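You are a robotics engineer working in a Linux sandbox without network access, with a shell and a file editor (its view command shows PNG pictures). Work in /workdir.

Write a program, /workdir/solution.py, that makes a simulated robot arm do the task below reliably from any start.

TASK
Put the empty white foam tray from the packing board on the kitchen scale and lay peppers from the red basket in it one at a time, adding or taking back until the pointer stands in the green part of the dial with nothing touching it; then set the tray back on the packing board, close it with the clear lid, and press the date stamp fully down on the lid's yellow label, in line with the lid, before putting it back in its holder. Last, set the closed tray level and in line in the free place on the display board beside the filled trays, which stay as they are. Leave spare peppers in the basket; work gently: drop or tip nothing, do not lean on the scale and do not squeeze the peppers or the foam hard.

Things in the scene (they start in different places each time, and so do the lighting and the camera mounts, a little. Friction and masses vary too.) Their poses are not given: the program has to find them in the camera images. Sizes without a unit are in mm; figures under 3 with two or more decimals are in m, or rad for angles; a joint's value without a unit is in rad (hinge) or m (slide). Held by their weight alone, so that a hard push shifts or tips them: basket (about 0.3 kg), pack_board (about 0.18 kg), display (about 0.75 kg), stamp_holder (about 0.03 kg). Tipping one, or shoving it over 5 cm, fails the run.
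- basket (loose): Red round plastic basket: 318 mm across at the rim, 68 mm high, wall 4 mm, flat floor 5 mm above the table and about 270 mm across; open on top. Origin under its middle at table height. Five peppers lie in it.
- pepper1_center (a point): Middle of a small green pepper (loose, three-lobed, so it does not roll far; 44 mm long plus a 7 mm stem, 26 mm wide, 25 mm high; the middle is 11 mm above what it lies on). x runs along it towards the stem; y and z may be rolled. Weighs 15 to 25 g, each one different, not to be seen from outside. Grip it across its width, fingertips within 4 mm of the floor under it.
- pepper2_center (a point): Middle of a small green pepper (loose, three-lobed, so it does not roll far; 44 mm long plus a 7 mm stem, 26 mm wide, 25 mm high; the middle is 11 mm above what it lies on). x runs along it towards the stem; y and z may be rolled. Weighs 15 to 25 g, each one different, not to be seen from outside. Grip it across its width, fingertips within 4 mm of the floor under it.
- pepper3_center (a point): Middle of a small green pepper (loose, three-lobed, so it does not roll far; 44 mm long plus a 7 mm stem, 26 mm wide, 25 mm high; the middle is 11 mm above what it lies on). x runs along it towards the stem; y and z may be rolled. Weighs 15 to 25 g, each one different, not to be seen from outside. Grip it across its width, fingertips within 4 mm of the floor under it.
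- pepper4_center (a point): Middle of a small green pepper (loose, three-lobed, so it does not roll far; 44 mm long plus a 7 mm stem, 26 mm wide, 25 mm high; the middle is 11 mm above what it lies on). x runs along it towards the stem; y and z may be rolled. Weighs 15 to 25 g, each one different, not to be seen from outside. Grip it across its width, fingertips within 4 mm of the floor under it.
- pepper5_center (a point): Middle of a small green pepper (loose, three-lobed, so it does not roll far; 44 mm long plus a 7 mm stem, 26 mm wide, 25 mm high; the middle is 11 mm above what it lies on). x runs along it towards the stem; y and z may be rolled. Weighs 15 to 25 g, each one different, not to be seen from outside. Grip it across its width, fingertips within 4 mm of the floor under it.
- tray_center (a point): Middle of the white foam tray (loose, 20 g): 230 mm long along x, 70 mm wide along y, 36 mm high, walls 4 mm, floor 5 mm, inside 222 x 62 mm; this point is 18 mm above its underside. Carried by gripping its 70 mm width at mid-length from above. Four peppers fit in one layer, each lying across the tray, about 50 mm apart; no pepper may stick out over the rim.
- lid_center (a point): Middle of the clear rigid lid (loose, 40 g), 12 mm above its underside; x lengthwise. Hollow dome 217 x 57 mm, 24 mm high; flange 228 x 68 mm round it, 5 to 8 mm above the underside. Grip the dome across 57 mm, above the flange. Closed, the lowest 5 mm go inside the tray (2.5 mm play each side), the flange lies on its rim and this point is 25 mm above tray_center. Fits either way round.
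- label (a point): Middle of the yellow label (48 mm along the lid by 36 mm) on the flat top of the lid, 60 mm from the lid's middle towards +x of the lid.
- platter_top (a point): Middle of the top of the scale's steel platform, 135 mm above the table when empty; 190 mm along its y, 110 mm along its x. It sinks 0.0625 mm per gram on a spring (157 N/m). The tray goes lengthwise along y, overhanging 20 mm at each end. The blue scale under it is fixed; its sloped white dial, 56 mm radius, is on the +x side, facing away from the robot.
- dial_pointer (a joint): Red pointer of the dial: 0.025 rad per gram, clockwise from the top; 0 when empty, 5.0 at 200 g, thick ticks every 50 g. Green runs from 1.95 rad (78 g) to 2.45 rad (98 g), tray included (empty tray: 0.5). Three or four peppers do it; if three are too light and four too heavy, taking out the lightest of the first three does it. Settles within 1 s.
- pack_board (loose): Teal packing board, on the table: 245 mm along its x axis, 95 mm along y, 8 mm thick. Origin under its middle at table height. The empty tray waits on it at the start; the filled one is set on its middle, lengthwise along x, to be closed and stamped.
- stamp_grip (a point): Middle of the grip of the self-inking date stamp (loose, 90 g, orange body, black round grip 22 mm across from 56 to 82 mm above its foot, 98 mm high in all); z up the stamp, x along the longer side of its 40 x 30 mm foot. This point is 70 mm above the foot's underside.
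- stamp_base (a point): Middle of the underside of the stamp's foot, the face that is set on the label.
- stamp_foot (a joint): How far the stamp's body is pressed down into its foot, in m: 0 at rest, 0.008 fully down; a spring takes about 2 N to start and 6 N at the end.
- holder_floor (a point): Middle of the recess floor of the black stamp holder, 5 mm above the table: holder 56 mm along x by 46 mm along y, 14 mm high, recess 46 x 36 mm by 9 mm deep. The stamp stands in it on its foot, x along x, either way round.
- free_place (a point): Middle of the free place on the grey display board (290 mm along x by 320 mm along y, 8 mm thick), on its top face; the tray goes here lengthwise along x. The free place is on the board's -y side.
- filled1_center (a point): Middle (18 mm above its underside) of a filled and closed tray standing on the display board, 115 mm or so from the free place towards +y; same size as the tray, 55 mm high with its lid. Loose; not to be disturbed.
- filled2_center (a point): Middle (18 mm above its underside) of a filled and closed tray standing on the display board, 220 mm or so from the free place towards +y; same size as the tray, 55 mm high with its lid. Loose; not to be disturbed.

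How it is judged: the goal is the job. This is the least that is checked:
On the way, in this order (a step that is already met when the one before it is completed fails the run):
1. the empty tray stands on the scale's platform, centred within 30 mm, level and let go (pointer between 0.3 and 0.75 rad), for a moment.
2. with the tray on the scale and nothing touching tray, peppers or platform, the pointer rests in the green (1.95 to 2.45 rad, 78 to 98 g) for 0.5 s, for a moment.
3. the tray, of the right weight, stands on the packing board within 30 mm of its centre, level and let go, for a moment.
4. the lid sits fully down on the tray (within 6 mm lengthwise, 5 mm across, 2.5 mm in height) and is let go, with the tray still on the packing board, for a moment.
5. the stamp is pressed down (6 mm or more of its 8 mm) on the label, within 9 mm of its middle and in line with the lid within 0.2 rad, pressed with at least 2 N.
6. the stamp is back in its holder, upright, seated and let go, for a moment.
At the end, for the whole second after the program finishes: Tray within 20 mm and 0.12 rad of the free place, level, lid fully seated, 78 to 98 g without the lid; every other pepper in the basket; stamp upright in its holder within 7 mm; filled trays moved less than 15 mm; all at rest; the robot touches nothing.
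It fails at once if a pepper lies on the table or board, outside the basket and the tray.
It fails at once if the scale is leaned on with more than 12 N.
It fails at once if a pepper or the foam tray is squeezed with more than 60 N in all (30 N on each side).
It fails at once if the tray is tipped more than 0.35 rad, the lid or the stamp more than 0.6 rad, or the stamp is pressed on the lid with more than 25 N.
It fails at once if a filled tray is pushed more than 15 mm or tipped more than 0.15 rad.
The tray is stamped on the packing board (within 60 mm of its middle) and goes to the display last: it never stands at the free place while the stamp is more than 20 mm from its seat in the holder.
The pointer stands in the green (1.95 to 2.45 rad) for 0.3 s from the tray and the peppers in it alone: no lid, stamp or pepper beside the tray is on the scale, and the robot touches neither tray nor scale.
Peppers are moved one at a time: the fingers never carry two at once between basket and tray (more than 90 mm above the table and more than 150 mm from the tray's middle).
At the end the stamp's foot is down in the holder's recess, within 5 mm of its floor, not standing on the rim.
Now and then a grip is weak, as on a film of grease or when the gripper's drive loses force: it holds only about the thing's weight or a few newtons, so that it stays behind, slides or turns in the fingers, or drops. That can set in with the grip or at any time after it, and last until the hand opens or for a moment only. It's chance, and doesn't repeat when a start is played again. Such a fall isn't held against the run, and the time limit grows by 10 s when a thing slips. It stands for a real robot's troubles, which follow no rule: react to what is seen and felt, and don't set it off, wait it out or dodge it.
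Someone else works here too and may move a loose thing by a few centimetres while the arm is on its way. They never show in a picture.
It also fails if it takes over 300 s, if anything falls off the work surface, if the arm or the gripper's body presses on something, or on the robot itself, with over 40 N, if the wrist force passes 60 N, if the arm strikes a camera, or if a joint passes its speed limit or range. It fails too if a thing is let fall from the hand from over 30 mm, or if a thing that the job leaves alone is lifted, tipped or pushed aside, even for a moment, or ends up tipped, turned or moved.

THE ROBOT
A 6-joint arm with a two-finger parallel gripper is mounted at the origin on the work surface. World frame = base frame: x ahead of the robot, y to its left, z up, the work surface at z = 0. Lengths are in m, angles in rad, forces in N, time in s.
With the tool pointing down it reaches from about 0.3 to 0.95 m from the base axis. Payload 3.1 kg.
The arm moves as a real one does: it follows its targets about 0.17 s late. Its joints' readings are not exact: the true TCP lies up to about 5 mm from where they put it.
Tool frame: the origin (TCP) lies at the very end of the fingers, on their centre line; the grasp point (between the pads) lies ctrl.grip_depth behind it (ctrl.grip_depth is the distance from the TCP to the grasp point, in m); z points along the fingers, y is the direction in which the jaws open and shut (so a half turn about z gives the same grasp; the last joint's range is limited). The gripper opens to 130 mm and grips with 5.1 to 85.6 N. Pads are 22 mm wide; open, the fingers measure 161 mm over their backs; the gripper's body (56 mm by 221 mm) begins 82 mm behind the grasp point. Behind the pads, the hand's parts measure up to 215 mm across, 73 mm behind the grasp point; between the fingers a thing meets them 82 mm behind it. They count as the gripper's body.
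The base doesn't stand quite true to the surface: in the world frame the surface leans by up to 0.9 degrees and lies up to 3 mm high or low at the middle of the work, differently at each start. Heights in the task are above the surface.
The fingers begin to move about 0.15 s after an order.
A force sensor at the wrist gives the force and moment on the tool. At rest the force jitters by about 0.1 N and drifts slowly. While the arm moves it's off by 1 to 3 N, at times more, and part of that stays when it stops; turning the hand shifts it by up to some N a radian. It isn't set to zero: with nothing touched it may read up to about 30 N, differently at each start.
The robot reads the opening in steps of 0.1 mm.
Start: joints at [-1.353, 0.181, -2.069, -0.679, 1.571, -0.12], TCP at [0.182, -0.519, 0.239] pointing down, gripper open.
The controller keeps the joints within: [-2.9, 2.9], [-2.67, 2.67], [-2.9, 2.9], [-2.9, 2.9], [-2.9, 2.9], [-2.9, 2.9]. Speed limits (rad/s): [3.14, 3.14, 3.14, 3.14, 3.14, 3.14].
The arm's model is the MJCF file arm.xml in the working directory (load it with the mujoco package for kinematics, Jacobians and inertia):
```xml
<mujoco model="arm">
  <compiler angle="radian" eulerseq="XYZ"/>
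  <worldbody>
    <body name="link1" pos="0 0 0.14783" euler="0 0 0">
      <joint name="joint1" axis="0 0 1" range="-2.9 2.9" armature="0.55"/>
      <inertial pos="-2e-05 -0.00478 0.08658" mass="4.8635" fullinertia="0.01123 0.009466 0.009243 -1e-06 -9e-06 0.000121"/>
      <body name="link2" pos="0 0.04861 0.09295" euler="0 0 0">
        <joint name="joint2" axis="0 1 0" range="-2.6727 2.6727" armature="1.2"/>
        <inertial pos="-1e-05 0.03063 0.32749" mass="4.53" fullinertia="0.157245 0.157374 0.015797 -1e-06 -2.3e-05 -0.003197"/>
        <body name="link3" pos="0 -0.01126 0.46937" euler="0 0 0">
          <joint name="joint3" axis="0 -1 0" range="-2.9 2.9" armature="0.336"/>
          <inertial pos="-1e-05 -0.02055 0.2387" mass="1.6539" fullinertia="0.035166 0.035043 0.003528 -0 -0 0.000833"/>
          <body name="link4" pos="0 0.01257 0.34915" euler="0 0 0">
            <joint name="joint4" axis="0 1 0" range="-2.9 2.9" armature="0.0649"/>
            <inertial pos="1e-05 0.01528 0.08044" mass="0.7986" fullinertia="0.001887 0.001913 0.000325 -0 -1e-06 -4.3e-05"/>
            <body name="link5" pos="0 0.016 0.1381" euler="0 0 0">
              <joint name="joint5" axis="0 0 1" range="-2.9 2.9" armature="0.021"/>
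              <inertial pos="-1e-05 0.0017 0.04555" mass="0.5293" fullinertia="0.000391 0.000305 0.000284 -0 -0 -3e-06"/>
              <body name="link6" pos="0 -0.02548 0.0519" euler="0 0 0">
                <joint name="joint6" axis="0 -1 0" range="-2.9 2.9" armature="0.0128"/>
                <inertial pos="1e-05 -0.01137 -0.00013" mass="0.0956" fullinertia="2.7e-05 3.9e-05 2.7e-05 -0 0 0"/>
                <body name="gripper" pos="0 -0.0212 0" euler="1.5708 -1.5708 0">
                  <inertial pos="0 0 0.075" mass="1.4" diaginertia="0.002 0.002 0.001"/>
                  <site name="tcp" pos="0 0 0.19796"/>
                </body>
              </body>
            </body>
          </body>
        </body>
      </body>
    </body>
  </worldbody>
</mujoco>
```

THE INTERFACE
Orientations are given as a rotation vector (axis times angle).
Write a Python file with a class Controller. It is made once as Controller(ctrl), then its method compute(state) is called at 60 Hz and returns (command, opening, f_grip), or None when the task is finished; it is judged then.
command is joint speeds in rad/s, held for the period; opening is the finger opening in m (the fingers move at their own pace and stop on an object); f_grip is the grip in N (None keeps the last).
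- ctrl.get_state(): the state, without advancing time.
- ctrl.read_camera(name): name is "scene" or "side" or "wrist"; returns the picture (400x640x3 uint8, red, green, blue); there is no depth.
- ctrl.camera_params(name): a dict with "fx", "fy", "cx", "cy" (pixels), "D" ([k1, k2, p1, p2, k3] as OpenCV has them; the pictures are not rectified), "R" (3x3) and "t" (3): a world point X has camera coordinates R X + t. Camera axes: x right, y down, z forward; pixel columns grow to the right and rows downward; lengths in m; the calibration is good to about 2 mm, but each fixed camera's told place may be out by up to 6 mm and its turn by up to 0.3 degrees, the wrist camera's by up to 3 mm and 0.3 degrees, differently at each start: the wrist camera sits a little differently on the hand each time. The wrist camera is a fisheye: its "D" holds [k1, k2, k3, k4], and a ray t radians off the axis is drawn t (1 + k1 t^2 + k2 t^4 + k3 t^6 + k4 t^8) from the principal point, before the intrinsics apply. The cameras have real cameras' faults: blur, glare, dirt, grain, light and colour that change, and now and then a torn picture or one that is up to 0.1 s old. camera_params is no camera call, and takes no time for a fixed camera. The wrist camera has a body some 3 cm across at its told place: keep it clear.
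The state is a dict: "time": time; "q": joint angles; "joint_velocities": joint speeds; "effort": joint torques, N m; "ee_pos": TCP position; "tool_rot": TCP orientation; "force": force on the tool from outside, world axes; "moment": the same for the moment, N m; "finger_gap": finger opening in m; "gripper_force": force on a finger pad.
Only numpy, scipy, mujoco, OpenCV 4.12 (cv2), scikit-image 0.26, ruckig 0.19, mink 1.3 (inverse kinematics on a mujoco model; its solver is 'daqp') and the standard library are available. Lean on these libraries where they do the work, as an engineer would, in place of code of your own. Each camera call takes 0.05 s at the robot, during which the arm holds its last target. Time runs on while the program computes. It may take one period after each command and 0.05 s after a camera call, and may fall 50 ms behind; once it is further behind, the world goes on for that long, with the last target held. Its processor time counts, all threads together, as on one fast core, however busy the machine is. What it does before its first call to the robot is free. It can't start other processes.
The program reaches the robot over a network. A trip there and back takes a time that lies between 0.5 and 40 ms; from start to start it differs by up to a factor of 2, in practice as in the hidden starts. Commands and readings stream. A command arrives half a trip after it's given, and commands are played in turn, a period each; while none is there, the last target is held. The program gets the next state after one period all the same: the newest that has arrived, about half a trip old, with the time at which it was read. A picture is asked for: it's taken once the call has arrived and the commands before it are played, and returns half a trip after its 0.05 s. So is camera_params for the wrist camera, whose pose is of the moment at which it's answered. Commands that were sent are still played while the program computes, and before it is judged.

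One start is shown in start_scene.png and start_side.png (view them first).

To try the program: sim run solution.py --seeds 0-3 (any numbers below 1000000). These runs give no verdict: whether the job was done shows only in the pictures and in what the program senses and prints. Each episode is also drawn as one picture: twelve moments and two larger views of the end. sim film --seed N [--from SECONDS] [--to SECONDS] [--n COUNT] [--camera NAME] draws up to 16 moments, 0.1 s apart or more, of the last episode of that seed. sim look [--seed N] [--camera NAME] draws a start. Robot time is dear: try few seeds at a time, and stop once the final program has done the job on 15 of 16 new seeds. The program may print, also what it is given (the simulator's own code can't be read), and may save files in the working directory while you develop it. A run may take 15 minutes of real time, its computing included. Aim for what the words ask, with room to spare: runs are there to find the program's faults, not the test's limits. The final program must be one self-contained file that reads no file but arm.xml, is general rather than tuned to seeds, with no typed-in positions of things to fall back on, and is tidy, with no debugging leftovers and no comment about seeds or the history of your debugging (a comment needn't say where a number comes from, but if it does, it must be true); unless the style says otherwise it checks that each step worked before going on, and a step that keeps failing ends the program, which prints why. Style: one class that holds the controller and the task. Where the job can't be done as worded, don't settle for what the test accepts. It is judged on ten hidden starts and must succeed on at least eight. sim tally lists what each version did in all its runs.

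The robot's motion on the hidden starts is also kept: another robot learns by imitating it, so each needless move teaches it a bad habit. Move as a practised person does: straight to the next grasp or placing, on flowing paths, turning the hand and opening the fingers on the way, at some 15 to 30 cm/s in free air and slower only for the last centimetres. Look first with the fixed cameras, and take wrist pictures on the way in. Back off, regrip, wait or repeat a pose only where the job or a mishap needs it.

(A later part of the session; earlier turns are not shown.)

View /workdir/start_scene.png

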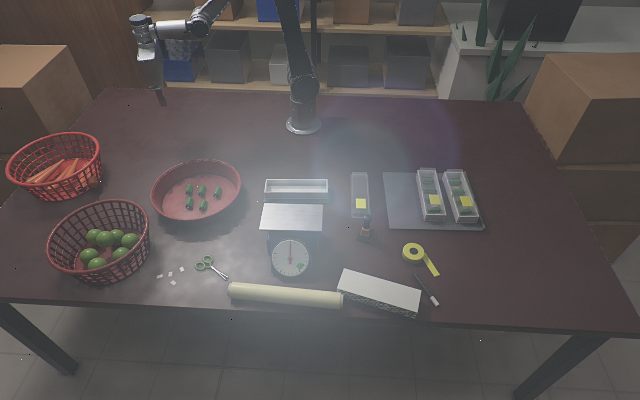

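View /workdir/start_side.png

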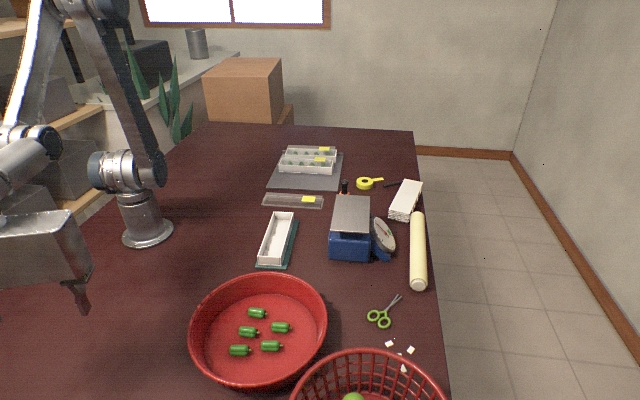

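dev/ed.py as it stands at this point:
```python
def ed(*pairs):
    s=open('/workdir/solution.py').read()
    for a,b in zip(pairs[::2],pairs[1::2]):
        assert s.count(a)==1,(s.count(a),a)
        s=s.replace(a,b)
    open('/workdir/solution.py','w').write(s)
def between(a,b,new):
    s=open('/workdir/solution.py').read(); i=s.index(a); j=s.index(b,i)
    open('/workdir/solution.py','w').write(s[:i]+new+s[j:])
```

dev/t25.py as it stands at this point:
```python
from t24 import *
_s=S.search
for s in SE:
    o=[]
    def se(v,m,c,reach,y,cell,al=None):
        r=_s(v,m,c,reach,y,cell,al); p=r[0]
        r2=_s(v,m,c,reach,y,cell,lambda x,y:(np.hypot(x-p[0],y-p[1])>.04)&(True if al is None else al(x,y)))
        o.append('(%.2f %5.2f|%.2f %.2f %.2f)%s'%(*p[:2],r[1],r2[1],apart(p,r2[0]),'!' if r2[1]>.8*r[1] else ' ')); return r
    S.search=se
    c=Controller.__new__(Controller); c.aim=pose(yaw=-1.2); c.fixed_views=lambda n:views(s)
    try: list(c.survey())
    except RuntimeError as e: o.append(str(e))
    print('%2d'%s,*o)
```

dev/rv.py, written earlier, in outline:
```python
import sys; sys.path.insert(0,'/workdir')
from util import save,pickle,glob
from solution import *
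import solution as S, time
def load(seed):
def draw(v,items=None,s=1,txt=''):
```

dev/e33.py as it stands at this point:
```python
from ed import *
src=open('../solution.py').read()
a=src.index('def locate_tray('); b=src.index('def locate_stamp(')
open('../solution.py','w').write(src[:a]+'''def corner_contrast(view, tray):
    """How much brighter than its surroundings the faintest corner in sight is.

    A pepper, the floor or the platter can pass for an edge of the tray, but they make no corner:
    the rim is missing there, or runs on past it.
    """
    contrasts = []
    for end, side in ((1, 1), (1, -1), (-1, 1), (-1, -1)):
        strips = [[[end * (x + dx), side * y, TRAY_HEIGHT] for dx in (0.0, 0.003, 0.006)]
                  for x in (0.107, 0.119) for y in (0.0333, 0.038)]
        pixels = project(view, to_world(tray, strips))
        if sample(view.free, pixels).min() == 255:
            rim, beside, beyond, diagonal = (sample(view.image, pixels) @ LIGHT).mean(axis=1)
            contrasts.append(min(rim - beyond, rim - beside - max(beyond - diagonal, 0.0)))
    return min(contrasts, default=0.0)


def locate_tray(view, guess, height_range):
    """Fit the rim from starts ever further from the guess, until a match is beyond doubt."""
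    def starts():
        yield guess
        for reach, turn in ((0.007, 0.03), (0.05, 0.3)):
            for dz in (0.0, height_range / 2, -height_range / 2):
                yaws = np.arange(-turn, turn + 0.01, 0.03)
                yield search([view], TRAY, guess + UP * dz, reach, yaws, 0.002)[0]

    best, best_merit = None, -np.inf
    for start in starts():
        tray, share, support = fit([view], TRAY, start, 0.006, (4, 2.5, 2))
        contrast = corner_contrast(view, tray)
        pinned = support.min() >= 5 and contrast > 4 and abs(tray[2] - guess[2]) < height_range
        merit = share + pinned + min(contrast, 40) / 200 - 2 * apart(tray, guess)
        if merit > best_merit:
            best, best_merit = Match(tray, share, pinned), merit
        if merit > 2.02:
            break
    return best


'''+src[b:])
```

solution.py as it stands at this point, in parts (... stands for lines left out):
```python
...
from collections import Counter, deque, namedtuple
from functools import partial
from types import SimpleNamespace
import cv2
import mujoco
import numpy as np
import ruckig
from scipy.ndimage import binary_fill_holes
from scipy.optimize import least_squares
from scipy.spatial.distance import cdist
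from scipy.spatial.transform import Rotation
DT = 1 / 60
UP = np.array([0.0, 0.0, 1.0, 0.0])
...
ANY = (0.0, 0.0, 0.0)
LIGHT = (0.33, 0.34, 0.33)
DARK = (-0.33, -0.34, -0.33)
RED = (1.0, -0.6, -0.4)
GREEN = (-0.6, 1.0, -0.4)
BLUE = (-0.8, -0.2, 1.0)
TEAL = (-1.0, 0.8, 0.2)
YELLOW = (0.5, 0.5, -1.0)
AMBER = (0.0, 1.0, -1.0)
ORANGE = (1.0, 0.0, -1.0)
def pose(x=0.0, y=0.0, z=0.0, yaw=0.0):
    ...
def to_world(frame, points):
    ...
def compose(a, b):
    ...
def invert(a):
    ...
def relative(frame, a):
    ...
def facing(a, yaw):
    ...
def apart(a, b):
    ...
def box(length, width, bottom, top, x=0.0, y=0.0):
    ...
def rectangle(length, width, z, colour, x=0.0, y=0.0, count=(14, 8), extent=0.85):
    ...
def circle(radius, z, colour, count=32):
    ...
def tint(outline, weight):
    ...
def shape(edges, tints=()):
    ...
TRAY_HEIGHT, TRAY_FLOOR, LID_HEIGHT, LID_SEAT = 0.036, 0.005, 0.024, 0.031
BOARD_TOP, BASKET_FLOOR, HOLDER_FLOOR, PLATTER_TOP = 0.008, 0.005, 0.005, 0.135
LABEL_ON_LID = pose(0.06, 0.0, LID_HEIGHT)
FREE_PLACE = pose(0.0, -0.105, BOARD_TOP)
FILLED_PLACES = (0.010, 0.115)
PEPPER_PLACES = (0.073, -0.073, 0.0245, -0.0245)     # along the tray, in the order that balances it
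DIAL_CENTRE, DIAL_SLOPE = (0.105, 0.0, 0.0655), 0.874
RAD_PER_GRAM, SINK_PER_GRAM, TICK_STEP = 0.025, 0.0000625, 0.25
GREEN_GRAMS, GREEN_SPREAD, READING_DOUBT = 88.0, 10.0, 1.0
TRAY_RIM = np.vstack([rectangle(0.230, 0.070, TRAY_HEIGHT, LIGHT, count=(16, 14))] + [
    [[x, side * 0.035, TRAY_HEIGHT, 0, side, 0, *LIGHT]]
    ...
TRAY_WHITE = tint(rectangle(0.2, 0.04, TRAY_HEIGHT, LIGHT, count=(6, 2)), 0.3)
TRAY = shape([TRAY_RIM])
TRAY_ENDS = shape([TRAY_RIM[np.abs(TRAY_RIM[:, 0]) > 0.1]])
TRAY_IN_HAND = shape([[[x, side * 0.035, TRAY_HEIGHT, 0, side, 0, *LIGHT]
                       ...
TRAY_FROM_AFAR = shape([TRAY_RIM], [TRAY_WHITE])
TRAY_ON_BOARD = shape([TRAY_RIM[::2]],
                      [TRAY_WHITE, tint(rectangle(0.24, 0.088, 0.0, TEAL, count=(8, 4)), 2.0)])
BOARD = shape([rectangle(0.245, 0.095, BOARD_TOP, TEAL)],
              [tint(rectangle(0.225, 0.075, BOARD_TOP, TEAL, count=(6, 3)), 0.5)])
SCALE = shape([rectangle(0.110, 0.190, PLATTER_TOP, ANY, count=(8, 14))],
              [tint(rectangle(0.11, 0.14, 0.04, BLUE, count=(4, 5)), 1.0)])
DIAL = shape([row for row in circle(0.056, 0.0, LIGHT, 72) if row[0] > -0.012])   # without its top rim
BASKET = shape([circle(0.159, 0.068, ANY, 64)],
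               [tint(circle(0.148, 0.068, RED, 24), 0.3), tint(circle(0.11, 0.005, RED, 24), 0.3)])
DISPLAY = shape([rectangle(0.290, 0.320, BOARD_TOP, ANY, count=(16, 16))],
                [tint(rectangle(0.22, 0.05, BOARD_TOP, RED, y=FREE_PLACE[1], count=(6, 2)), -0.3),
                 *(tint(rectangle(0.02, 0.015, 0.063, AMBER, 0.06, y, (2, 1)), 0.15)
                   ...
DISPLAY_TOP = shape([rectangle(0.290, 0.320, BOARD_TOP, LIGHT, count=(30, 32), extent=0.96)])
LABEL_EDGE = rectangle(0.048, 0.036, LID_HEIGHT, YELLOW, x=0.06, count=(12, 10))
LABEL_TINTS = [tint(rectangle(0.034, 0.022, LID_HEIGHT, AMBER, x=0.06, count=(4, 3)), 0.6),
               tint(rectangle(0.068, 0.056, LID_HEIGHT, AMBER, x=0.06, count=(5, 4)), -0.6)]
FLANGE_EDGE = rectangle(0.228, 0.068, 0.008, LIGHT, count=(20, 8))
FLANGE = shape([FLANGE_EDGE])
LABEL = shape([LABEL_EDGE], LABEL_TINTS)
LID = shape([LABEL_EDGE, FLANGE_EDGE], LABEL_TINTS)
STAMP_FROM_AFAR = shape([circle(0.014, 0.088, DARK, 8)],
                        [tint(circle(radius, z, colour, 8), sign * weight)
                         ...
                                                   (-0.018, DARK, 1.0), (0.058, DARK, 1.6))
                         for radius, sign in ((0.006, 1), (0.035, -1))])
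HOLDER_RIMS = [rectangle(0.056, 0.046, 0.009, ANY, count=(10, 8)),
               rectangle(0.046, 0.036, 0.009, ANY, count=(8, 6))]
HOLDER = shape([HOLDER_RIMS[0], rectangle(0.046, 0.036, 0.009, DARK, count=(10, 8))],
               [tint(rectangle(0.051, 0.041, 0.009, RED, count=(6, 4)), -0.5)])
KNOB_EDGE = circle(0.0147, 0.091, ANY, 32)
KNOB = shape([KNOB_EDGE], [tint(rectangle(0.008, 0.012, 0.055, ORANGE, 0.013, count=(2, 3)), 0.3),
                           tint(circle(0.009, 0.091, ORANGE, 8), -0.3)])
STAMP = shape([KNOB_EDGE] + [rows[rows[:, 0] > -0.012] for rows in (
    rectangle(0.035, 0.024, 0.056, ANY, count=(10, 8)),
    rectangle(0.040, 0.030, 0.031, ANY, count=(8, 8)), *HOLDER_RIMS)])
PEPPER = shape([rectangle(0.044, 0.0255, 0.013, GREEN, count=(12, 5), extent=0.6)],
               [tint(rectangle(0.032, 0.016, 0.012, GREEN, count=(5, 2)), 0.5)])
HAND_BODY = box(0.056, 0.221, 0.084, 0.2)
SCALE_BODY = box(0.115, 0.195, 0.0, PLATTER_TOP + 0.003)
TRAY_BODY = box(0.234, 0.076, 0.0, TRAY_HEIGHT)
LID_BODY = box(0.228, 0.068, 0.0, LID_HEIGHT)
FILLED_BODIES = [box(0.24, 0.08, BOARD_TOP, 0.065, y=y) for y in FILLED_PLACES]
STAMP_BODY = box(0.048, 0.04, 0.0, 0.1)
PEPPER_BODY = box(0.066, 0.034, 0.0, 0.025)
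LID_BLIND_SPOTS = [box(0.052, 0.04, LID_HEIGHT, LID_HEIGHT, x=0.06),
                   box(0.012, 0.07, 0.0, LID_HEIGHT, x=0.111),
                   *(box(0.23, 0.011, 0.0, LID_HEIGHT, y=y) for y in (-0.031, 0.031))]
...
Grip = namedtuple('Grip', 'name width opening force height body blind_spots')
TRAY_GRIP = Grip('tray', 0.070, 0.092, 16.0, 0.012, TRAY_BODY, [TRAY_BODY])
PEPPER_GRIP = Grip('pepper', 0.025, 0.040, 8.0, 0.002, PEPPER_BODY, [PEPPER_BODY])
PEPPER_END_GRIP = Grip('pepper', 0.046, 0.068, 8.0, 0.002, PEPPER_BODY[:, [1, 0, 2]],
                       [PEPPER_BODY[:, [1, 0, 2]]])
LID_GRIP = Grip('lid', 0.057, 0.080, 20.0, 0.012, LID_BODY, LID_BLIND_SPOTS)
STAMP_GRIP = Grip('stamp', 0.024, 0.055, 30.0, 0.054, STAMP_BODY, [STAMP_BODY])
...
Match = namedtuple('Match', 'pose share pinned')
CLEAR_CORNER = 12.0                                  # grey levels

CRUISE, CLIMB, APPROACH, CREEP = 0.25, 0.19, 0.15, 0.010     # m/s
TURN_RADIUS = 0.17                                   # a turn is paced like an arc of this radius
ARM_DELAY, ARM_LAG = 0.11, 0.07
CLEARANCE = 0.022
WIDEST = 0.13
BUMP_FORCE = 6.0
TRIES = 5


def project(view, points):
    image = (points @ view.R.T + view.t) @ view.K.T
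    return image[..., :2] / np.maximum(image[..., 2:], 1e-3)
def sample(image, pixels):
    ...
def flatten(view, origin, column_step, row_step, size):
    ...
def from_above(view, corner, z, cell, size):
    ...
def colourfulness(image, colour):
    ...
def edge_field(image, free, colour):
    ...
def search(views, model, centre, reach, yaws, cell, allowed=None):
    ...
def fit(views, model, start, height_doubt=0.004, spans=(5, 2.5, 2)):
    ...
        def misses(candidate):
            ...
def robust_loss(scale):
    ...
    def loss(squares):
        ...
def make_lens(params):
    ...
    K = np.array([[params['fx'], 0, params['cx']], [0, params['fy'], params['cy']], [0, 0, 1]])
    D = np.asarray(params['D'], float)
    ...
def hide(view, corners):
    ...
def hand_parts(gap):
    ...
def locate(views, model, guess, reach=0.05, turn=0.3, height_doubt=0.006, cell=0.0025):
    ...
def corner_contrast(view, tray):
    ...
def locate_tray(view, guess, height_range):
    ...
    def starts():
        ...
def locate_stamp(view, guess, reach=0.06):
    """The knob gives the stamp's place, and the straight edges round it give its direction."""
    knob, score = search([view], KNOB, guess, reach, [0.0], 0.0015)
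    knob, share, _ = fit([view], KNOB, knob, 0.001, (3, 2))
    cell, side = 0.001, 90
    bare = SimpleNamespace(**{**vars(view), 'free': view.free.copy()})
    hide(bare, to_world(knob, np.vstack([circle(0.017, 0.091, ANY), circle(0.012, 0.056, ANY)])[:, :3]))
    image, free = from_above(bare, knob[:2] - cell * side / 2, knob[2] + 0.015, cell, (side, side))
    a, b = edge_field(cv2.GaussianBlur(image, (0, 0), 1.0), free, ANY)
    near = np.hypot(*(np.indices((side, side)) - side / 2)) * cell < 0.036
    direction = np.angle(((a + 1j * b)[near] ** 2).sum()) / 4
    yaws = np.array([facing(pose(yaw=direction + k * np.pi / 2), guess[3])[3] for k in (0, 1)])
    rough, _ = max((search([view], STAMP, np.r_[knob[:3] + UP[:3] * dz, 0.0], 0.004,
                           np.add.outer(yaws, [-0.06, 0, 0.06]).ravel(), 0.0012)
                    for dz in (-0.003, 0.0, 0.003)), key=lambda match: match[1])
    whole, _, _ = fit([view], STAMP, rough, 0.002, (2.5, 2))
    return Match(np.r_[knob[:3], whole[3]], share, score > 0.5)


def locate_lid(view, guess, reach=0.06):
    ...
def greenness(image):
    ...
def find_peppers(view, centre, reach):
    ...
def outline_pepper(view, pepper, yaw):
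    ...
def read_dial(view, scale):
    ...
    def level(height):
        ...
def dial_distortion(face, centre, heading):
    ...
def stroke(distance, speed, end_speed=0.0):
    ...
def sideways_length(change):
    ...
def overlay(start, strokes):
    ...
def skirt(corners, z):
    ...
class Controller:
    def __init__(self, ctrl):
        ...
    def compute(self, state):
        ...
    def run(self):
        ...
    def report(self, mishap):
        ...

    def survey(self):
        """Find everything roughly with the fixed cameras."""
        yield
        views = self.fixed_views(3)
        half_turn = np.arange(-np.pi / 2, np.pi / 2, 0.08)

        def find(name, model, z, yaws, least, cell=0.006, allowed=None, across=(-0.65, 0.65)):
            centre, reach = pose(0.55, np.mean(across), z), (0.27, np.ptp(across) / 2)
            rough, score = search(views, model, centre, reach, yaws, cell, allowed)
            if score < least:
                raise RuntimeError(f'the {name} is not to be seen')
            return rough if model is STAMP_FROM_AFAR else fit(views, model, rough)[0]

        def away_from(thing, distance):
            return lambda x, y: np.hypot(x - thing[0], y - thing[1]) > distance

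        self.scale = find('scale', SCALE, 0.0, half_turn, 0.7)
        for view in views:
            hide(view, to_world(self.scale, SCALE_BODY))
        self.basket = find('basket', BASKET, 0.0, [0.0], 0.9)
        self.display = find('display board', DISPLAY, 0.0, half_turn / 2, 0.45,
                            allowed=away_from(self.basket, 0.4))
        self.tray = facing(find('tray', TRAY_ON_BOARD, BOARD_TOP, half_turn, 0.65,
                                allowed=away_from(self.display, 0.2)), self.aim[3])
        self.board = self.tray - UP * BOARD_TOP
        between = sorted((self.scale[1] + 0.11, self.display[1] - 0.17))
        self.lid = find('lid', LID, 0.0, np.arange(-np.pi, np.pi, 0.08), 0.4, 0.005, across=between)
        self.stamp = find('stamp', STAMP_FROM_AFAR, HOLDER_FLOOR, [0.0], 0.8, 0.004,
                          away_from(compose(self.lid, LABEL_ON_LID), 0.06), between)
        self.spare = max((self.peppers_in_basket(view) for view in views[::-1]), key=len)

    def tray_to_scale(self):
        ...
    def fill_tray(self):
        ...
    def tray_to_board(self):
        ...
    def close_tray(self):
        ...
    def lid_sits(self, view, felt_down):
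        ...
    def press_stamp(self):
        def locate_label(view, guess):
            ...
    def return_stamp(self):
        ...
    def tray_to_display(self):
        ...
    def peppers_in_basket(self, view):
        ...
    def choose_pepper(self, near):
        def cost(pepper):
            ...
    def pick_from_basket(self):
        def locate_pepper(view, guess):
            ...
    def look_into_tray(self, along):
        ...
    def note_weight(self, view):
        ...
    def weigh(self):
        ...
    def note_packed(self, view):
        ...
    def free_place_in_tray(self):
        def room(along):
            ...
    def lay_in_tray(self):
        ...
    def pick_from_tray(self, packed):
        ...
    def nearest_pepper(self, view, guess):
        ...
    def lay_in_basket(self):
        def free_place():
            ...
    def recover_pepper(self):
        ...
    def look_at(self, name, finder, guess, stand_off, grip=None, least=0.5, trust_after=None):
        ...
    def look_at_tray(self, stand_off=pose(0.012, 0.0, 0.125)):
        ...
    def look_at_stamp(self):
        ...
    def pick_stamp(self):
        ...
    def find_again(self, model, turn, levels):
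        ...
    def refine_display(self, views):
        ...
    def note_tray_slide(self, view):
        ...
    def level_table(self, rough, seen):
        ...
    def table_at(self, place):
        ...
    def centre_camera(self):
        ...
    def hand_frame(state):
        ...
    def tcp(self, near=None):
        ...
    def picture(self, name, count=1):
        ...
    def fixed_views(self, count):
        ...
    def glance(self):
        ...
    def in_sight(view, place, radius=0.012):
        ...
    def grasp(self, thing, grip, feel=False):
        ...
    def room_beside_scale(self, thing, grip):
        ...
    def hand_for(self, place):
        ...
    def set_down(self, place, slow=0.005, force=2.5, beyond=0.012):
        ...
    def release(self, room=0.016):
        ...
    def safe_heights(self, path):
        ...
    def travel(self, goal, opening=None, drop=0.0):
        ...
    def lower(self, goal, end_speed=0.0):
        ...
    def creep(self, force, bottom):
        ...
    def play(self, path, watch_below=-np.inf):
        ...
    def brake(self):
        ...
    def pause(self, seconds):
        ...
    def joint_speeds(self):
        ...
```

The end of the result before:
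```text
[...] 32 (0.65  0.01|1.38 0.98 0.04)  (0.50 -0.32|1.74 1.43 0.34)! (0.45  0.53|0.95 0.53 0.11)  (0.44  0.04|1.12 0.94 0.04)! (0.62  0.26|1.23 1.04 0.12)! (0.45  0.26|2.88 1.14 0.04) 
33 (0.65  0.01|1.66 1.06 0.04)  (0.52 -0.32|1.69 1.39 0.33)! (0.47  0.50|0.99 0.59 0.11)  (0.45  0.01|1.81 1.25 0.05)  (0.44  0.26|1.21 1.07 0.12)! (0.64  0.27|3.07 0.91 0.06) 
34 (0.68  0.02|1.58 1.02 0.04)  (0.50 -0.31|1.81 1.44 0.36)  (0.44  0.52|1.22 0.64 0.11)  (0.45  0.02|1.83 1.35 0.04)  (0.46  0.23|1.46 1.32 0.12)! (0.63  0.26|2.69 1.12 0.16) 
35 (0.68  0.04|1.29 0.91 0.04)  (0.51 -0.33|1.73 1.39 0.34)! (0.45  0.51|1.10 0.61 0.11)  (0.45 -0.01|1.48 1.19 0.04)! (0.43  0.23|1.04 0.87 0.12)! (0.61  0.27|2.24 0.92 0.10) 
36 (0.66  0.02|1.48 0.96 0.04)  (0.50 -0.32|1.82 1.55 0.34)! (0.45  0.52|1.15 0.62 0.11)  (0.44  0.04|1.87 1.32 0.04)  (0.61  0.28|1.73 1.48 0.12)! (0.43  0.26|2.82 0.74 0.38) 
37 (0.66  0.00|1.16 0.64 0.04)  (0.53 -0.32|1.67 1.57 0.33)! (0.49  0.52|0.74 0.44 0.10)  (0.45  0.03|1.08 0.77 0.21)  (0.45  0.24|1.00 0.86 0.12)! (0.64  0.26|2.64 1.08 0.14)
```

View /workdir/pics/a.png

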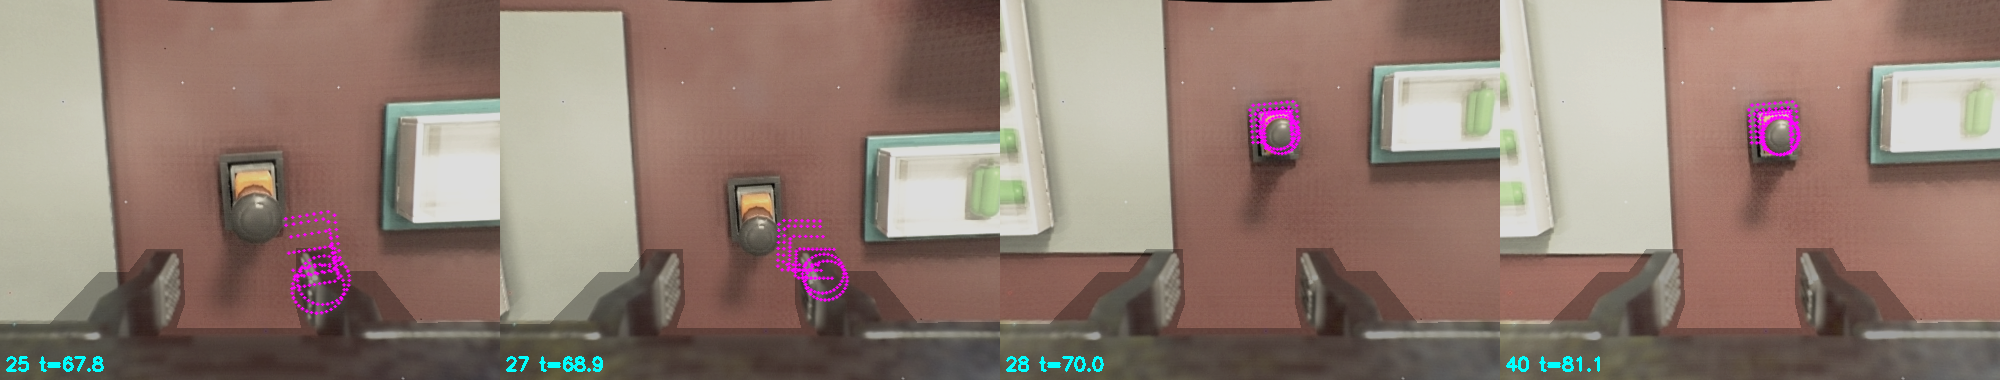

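```bash
cd /workdir/dev; cat > e37.py <<'E'
from ed import *
src=open('../solution.py').read()
a=src.index("        def find(name, model"); b=src.index("        self.spare = max((self.peppers_in_basket")
open('../solution.py','w').write(src[:a]+'''        def find(name, model, z, yaws, least, cell=0.006, keep_off=(), across=(-0.65, 0.65)):
            def allowed(x, y):
                clear = [np.hypot(x - thing[0], y - thing[1]) > room for thing, room in keep_off]
                return np.all([np.hypot(x, y) < WORK_REACH, *clear], axis=0)

            centre, reach = pose(0.55, np.mean(across), z), (0.27, np.ptp(across) / 2)
            rough, score = search(views, model, centre, reach, yaws, cell, allowed)
            if score < least:
                raise RuntimeError(f'the {name} is not to be seen')
            return rough if model is STAMP_FROM_AFAR else fit(views, model, rough)[0]

        self.scale = find('scale', SCALE, 0.0, half_turn, 0.7)
        for view in views:
            hide(view, to_world(self.scale, SCALE_BODY))
        self.basket = find('basket', BASKET, 0.0, [0.0], 0.9)
        self.display = find('display board', DISPLAY, 0.0, half_turn / 2, 0.45,
                            keep_off=[(self.basket, 0.3), (self.scale, 0.22)])
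        tray = find('tray', TRAY_ON_BOARD, BOARD_TOP, half_turn, 0.65,
                    keep_off=[(self.display, 0.2), (self.basket, 0.2), (self.scale, 0.1)])
        self.tray = facing(tray, self.aim[3])
        self.board = self.tray - UP * BOARD_TOP
        between = sorted((self.scale[1] + 0.11, self.display[1] - 0.17))
        self.stamp = find('stamp', STAMP_FROM_AFAR, HOLDER_FLOOR, [0.0], 0.5, 0.004, across=between)
        self.lid = find('lid', LID, 0.0, np.arange(-np.pi, np.pi, 0.08), 0.35, 0.005,
                        [(self.stamp, 0.09)], between)
'''+src[b:])
ed("WIDEST = 0.13\n","WORK_REACH = 0.82                                    # to the middle of a thing that is worked on\nWIDEST = 0.13\n")
ed("""    knob, score = search([view], KNOB, guess, reach, [0.0], 0.0015)
""","""    def knob_in_sight(x, y):
        knobs = np.stack([x, y, np.full_like(x, guess[2] + 0.091)], axis=-1)
        return sample(view.free, project(view, knobs)) == 255

    knob, score = search([view], KNOB, guess, reach, [0.0], 0.0015, knob_in_sight)
""")
ed("0.055, ORANGE, 0.013","0.055, AMBER, 0.013")
E
cp ../solution.py /tmp/before.py; python e37.py; python t25.py; cat > t26.py <<'E'
from rv import *
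for s in [3,4,5,6,7,8,9,10,12,13,14,15,16,17,18,19,20,24,25,36]:
    pics,_=load(s); o=[]
    for i,v in enumerate(pics):
        f=[x for x in v.fits if x[0]=='KNOB']
        if not f: continue
        old=f[0][1]; g=pose(.43,.2628,.0092) if s==36 else pose(old[0]+.005,old[1]-.005,f[0][2][2])
        _s=S.search; sc=[]
        def se(*a):
            r=_s(*a)
            if a[1] is KNOB: sc.extend([r[1],_s(*a[:6],lambda x,y:a[6](x,y)&(np.hypot(x-r[0][0],y-r[0][1])>.006))[1]])
            return r
        S.search=se; m=locate_stamp(v.bare,g); S.search=_s
        o.append('#%d %.2f/%.2f sh%.2f %s'%(i,*sc,m.share,((m.pose-(g if s==36 else old))[:2]*1e3).round(1)))
    print(s,*o[:4])
E
python t26.py
```

```text
 0 (0.68  0.04|1.44 0.95 0.04)  (0.53 -0.34|1.66 1.04 0.04)  (0.45  0.52|0.84 0.52 0.11)  (0.44  0.01|1.17 0.81 0.04)  (0.61  0.26|2.83 1.57 0.09)  (0.44  0.25|1.08 0.76 0.04) 
 1 (0.67  0.01|1.49 0.93 0.04)  (0.53 -0.30|1.75 1.09 0.04)  (0.47  0.50|0.97 0.61 0.11)  (0.45 -0.01|1.72 1.25 0.05)  (0.44  0.23|3.53 1.15 0.25)  (0.63  0.26|1.21 1.00 0.13)!
 2 (0.67  0.03|1.52 0.87 0.04)  (0.52 -0.34|1.64 1.21 0.04)  (0.44  0.51|1.06 0.64 0.11)  (0.45  0.04|1.45 1.12 0.05)  (0.63  0.27|3.14 1.72 0.12)  (0.46  0.26|1.32 0.95 0.10) 
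 3 (0.65  0.02|1.38 0.81 0.05)  (0.51 -0.34|1.67 1.18 0.04)  (0.48  0.49|0.97 0.60 0.10)  (0.45  0.03|1.60 1.05 0.05)  (0.62  0.27|2.91 1.17 0.10)  (0.46  0.26|1.29 0.88 0.08) 
 4 (0.66  0.04|1.02 0.69 0.07)  (0.54 -0.32|1.65 1.12 0.04)  (0.47  0.52|1.02 0.51 0.11)  (0.44  0.02|1.05 0.89 0.04)! (0.43  0.24|2.60 1.38 0.23)  (0.61  0.27|1.12 0.97 0.12)!
 5 (0.68  0.04|1.58 0.97 0.05)  (0.54 -0.31|1.58 1.04 0.04)  (0.44  0.50|0.85 0.49 0.13)  (0.44  0.01|1.43 0.93 0.05)  (0.62  0.27|3.64 1.33 0.12)  (0.44  0.25|1.08 0.71 0.12) 
 6 (0.66  0.02|1.32 0.90 0.05)  (0.53 -0.34|1.66 1.02 0.04)  (0.43  0.52|1.17 0.63 0.11)  (0.45  0.02|1.24 1.05 0.05)! (0.64  0.25|2.17 1.00 0.11)  (0.46  0.24|0.74 0.65 0.10)!
 7 (0.66  0.04|1.53 0.97 0.05)  (0.53 -0.30|1.76 1.14 0.04)  (0.45  0.52|1.21 0.71 0.11)  (0.45  0.01|1.43 0.96 0.05)  (0.62  0.28|2.30 1.99 0.12)! (0.45  0.24|1.52 1.07 0.11) 
 8 (0.67  0.02|1.40 0.85 0.04)  (0.52 -0.30|1.55 1.05 0.04)  (0.46  0.50|1.03 0.63 0.10)  (0.45 -0.01|1.52 1.09 0.05)  (0.43  0.28|2.94 0.88 0.25)  (0.62  0.26|1.25 1.04 0.12)!
 9 (0.68  0.02|1.34 0.82 0.04)  (0.54 -0.33|1.69 1.07 0.04)  (0.44  0.52|1.03 0.60 0.11)  (0.45  0.02|1.27 0.83 0.04)  (0.42  0.25|2.68 2.08 0.27)  (0.63  0.25|1.65 1.45 0.12)!
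10 (0.66  0.03|1.28 0.80 0.05)  (0.55 -0.33|1.56 0.96 0.32)  (0.45  0.52|0.94 0.62 0.13)  (0.45  0.01|1.19 0.88 0.04)  (0.43  0.27|2.15 1.92 0.26)! (0.62  0.26|1.51 1.24 0.12)!
11 (0.65  0.03|1.41 0.90 0.04)  (0.50 -0.33|1.74 1.10 0.04)  (0.43  0.50|1.04 0.60 0.11)  (0.45  0.00|1.21 0.99 0.04)! (0.45  0.24|2.84 2.29 0.22)! (0.62  0.26|1.72 1.49 0.12)!
12 (0.68  0.01|1.41 0.92 0.04)  (0.51 -0.30|1.80 1.09 0.04)  (0.46  0.51|0.95 0.61 0.11)  (0.46  0.03|1.35 0.99 0.05)  (0.43  0.25|1.96 1.93 0.28)! (0.64  0.28|1.56 1.44 0.12)!
13 (0.67  0.04|1.45 0.88 0.04)  (0.54 -0.31|1.76 1.12 0.04)  (0.45  0.53|1.06 0.66 0.11)  (0.44  0.02|1.62 1.11 0.04)  (0.45  0.27|2.82 1.45 0.23)  (0.62  0.25|1.39 1.14 0.12)!
14 (0.68  0.01|1.55 1.05 0.04)  (0.54 -0.33|1.69 1.12 0.04)  (0.47  0.52|0.96 0.62 0.09)  (0.45  0.04|1.84 1.36 0.04)  (0.63  0.28|2.41 1.59 0.13)  (0.45  0.24|1.44 1.11 0.12) 
15 (0.67  0.01|1.43 1.01 0.04)  (0.54 -0.30|1.58 1.33 0.04)! (0.47  0.51|1.23 0.70 0.11)  (0.46 -0.01|1.38 0.99 0.05)  (0.62  0.27|2.13 1.80 0.12)! (0.44  0.26|1.43 1.14 0.08) 
16 (0.68  0.02|1.35 0.97 0.04)  (0.53 -0.32|1.73 1.05 0.04)  (0.45  0.49|0.99 0.65 0.11)  (0.44  0.02|1.53 1.20 0.05)  (0.63  0.27|1.92 1.65 0.11)! (0.46  0.26|1.38 1.07 0.08) 
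17 (0.66  0.00|1.08 0.61 0.05)  (0.55 -0.34|1.55 1.08 0.04)  (0.44  0.52|0.90 0.57 0.11)  (0.45  0.04|1.05 0.76 0.21)  (0.62  0.28|2.77 1.06 0.05)  (0.45  0.25|0.98 0.66 0.07) 
18 (0.66  0.03|1.25 0.83 0.04)  (0.52 -0.31|1.63 0.98 0.04)  (0.44  0.51|1.03 0.58 0.11)  (0.45  0.04|1.38 1.09 0.05)  (0.62  0.27|2.01 1.16 0.13)  (0.43  0.27|0.89 0.79 0.08)!
19 (0.66  0.04|1.43 1.05 0.04)  (0.52 -0.31|1.75 1.16 0.04)  (0.43  0.50|1.08 0.61 0.11)  (0.45 -0.01|1.63 1.12 0.05)  (0.45  0.25|3.01 1.95 0.22)  (0.61  0.27|1.52 1.33 0.12)!
20 (0.66  0.04|1.36 0.96 0.04)  (0.51 -0.33|1.71 1.18 0.04)  (0.44  0.51|0.96 0.59 0.08)  (0.44  0.00|1.67 1.45 0.05)! (0.43  0.25|3.08 2.12 0.24)  (0.61  0.26|1.71 1.42 0.12)!
24 (0.68 -0.01|1.30 0.74 0.04)  (0.51 -0.34|1.58 1.16 0.04)  (0.47  0.50|1.12 0.70 0.11)  (0.45  0.02|1.47 1.18 0.05)  (0.61  0.27|2.70 1.38 0.13)  (0.43  0.27|1.32 0.95 0.09) 
25 (0.67  0.00|1.45 0.97 0.04)  (0.50 -0.35|1.72 1.12 0.04)  (0.44  0.51|1.13 0.62 0.11)  (0.45  0.02|1.37 1.04 0.04)  (0.43  0.28|2.36 2.21 0.26)! (0.63  0.27|1.63 1.39 0.12)!
26 (0.66  0.02|1.34 0.90 0.07)  (0.53 -0.34|1.63 1.04 0.04)  (0.47  0.50|0.90 0.53 0.10)  (0.45  0.00|1.45 1.21 0.04)! (0.44  0.25|3.57 0.97 0.28)  (0.64  0.27|0.62 0.51 0.07)!
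27 (0.68  0.04|1.29 0.78 0.05)  (0.53 -0.33|1.55 1.21 0.04)  (0.48  0.52|1.04 0.59 0.11)  (0.46  0.04|1.17 0.78 0.05)  (0.44  0.24|2.27 1.01 0.34)  (0.62  0.27|0.93 0.69 0.12) 
28 (0.66  0.05|1.53 0.99 0.04)  (0.54 -0.30|1.78 1.23 0.04)  (0.47  0.50|1.12 0.63 0.10)  (0.45  0.00|1.66 1.14 0.06)  (0.62  0.27|3.02 1.66 0.12)  (0.44  0.25|1.42 1.09 0.08) 
29 (0.67  0.02|1.22 0.78 0.04)  (0.50 -0.32|1.69 0.94 0.04)  (0.48  0.50|1.02 0.59 0.10)  (0.44  0.02|1.49 0.96 0.05)  (0.49  0.26|1.73 1.00 0.13)  (0.40  0.27|0.57 0.46 0.05)!
30 (0.68  0.04|1.53 1.01 0.04)  (0.51 -0.33|1.81 1.10 0.04)  (0.45  0.52|1.01 0.66 0.10)  (0.45  0.01|1.78 1.20 0.04)  (0.46  0.24|2.79 2.33 0.24)! (0.63  0.27|1.69 1.44 0.12)!
31 (0.66  0.00|1.47 0.90 0.04)  (0.54 -0.35|1.61 0.99 0.04)  (0.46  0.50|0.96 0.62 0.11)  (0.44  0.02|1.63 1.33 0.04)! (0.61  0.25|2.24 1.57 0.11)  (0.44  0.26|1.34 0.94 0.08) 
32 (0.65  0.01|1.38 0.98 0.04)  (0.50 -0.32|1.74 1.13 0.05)  (0.45  0.53|0.95 0.53 0.11)  (0.44  0.04|1.12 0.94 0.04)! (0.45  0.26|2.88 1.30 0.26)  (0.62  0.26|1.23 1.04 0.12)!
33 (0.65  0.01|1.66 1.06 0.04)  (0.52 -0.32|1.69 1.01 0.04)  (0.47  0.50|0.99 0.59 0.11)  (0.45  0.01|1.81 1.25 0.05)  (0.64  0.27|3.07 1.53 0.14)  (0.44  0.26|1.21 1.02 0.12)!
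34 (0.68  0.02|1.58 1.02 0.04)  (0.50 -0.31|1.81 1.15 0.04)  (0.44  0.52|1.22 0.64 0.11)  (0.45  0.02|1.83 1.35 0.04)  (0.63  0.26|2.69 1.89 0.11)  (0.46  0.23|1.46 1.08 0.08) 
35 (0.68  0.04|1.29 0.91 0.04)  (0.51 -0.33|1.73 1.07 0.04)  (0.45  0.51|1.10 0.61 0.11)  (0.45 -0.01|1.48 1.19 0.04)! (0.61  0.27|2.24 0.93 0.13)  (0.43  0.23|1.04 0.79 0.06) 
36 (0.66  0.02|1.48 0.96 0.04)  (0.50 -0.32|1.82 1.24 0.04)  (0.45  0.52|1.15 0.62 0.11)  (0.44  0.04|1.87 1.32 0.04)  (0.43  0.26|2.82 2.33 0.24)! (0.61  0.28|1.73 1.48 0.12)!
37 (0.66  0.00|1.16 0.64 0.04)  (0.53 -0.32|1.67 1.06 0.04)  (0.49  0.52|0.74 0.44 0.10)  (0.45  0.03|1.08 0.77 0.21)  (0.64  0.26|2.64 1.08 0.14)  (0.45  0.24|1.00 0.81 0.12)!
3 #26 0.79/0.60 sh0.91 [-0.1 -0. ]
4 #22 0.85/0.37 sh0.88 [-0. -0.]
5 #21 0.85/0.36 sh0.94 [0.  0.1]
6 #18 0.85/0.32 sh0.91 [-0.1  0.1]
7 #21 0.76/0.57 sh0.97 [ 0. -0.]
8 #24 0.83/0.43 sh0.96 [-0. -0.] #25 0.79/0.37 sh0.84 [-0.  0.]
9 #21 0.85/0.33 sh0.94 [ 0. -0.]
10 #18 0.92/0.45 sh0.91 [-0.  0.]
12 #26 0.95/0.44 sh0.50 [ 0.3 -0.6]
13 #17 0.82/0.41 sh0.84 [0. 0.]
14 #25 0.73/0.56 sh0.62 [-0.  0.]
15 #21 0.71/0.37 sh0.84 [-0. -0.]
16 #23 0.81/0.42 sh1.00 [0. 0.]
17 #18 0.76/0.33 sh0.88 [0.  0.1]
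18 #18 0.77/0.34 sh0.97 [-0.  0.]
19 #25 0.75/0.41 sh0.97 [0. 0.]
20 #18 0.94/0.54 sh0.88 [-0.  0.]
24 #19 0.81/0.56 sh0.91 [0.  0.1]
25 #17 0.72/0.47 sh0.94 [0. 0.]
36 #25 0.61/0.54 sh0.50 [  7.3 -10.7] #26 0.61/0.58 sh0.56 [  4.3 -12.2] #27 0.58/0.48 sh0.84 [ 3.7 -9.6] #28 0.54/0.48 sh0.44 [ 8.  -6.6]
```

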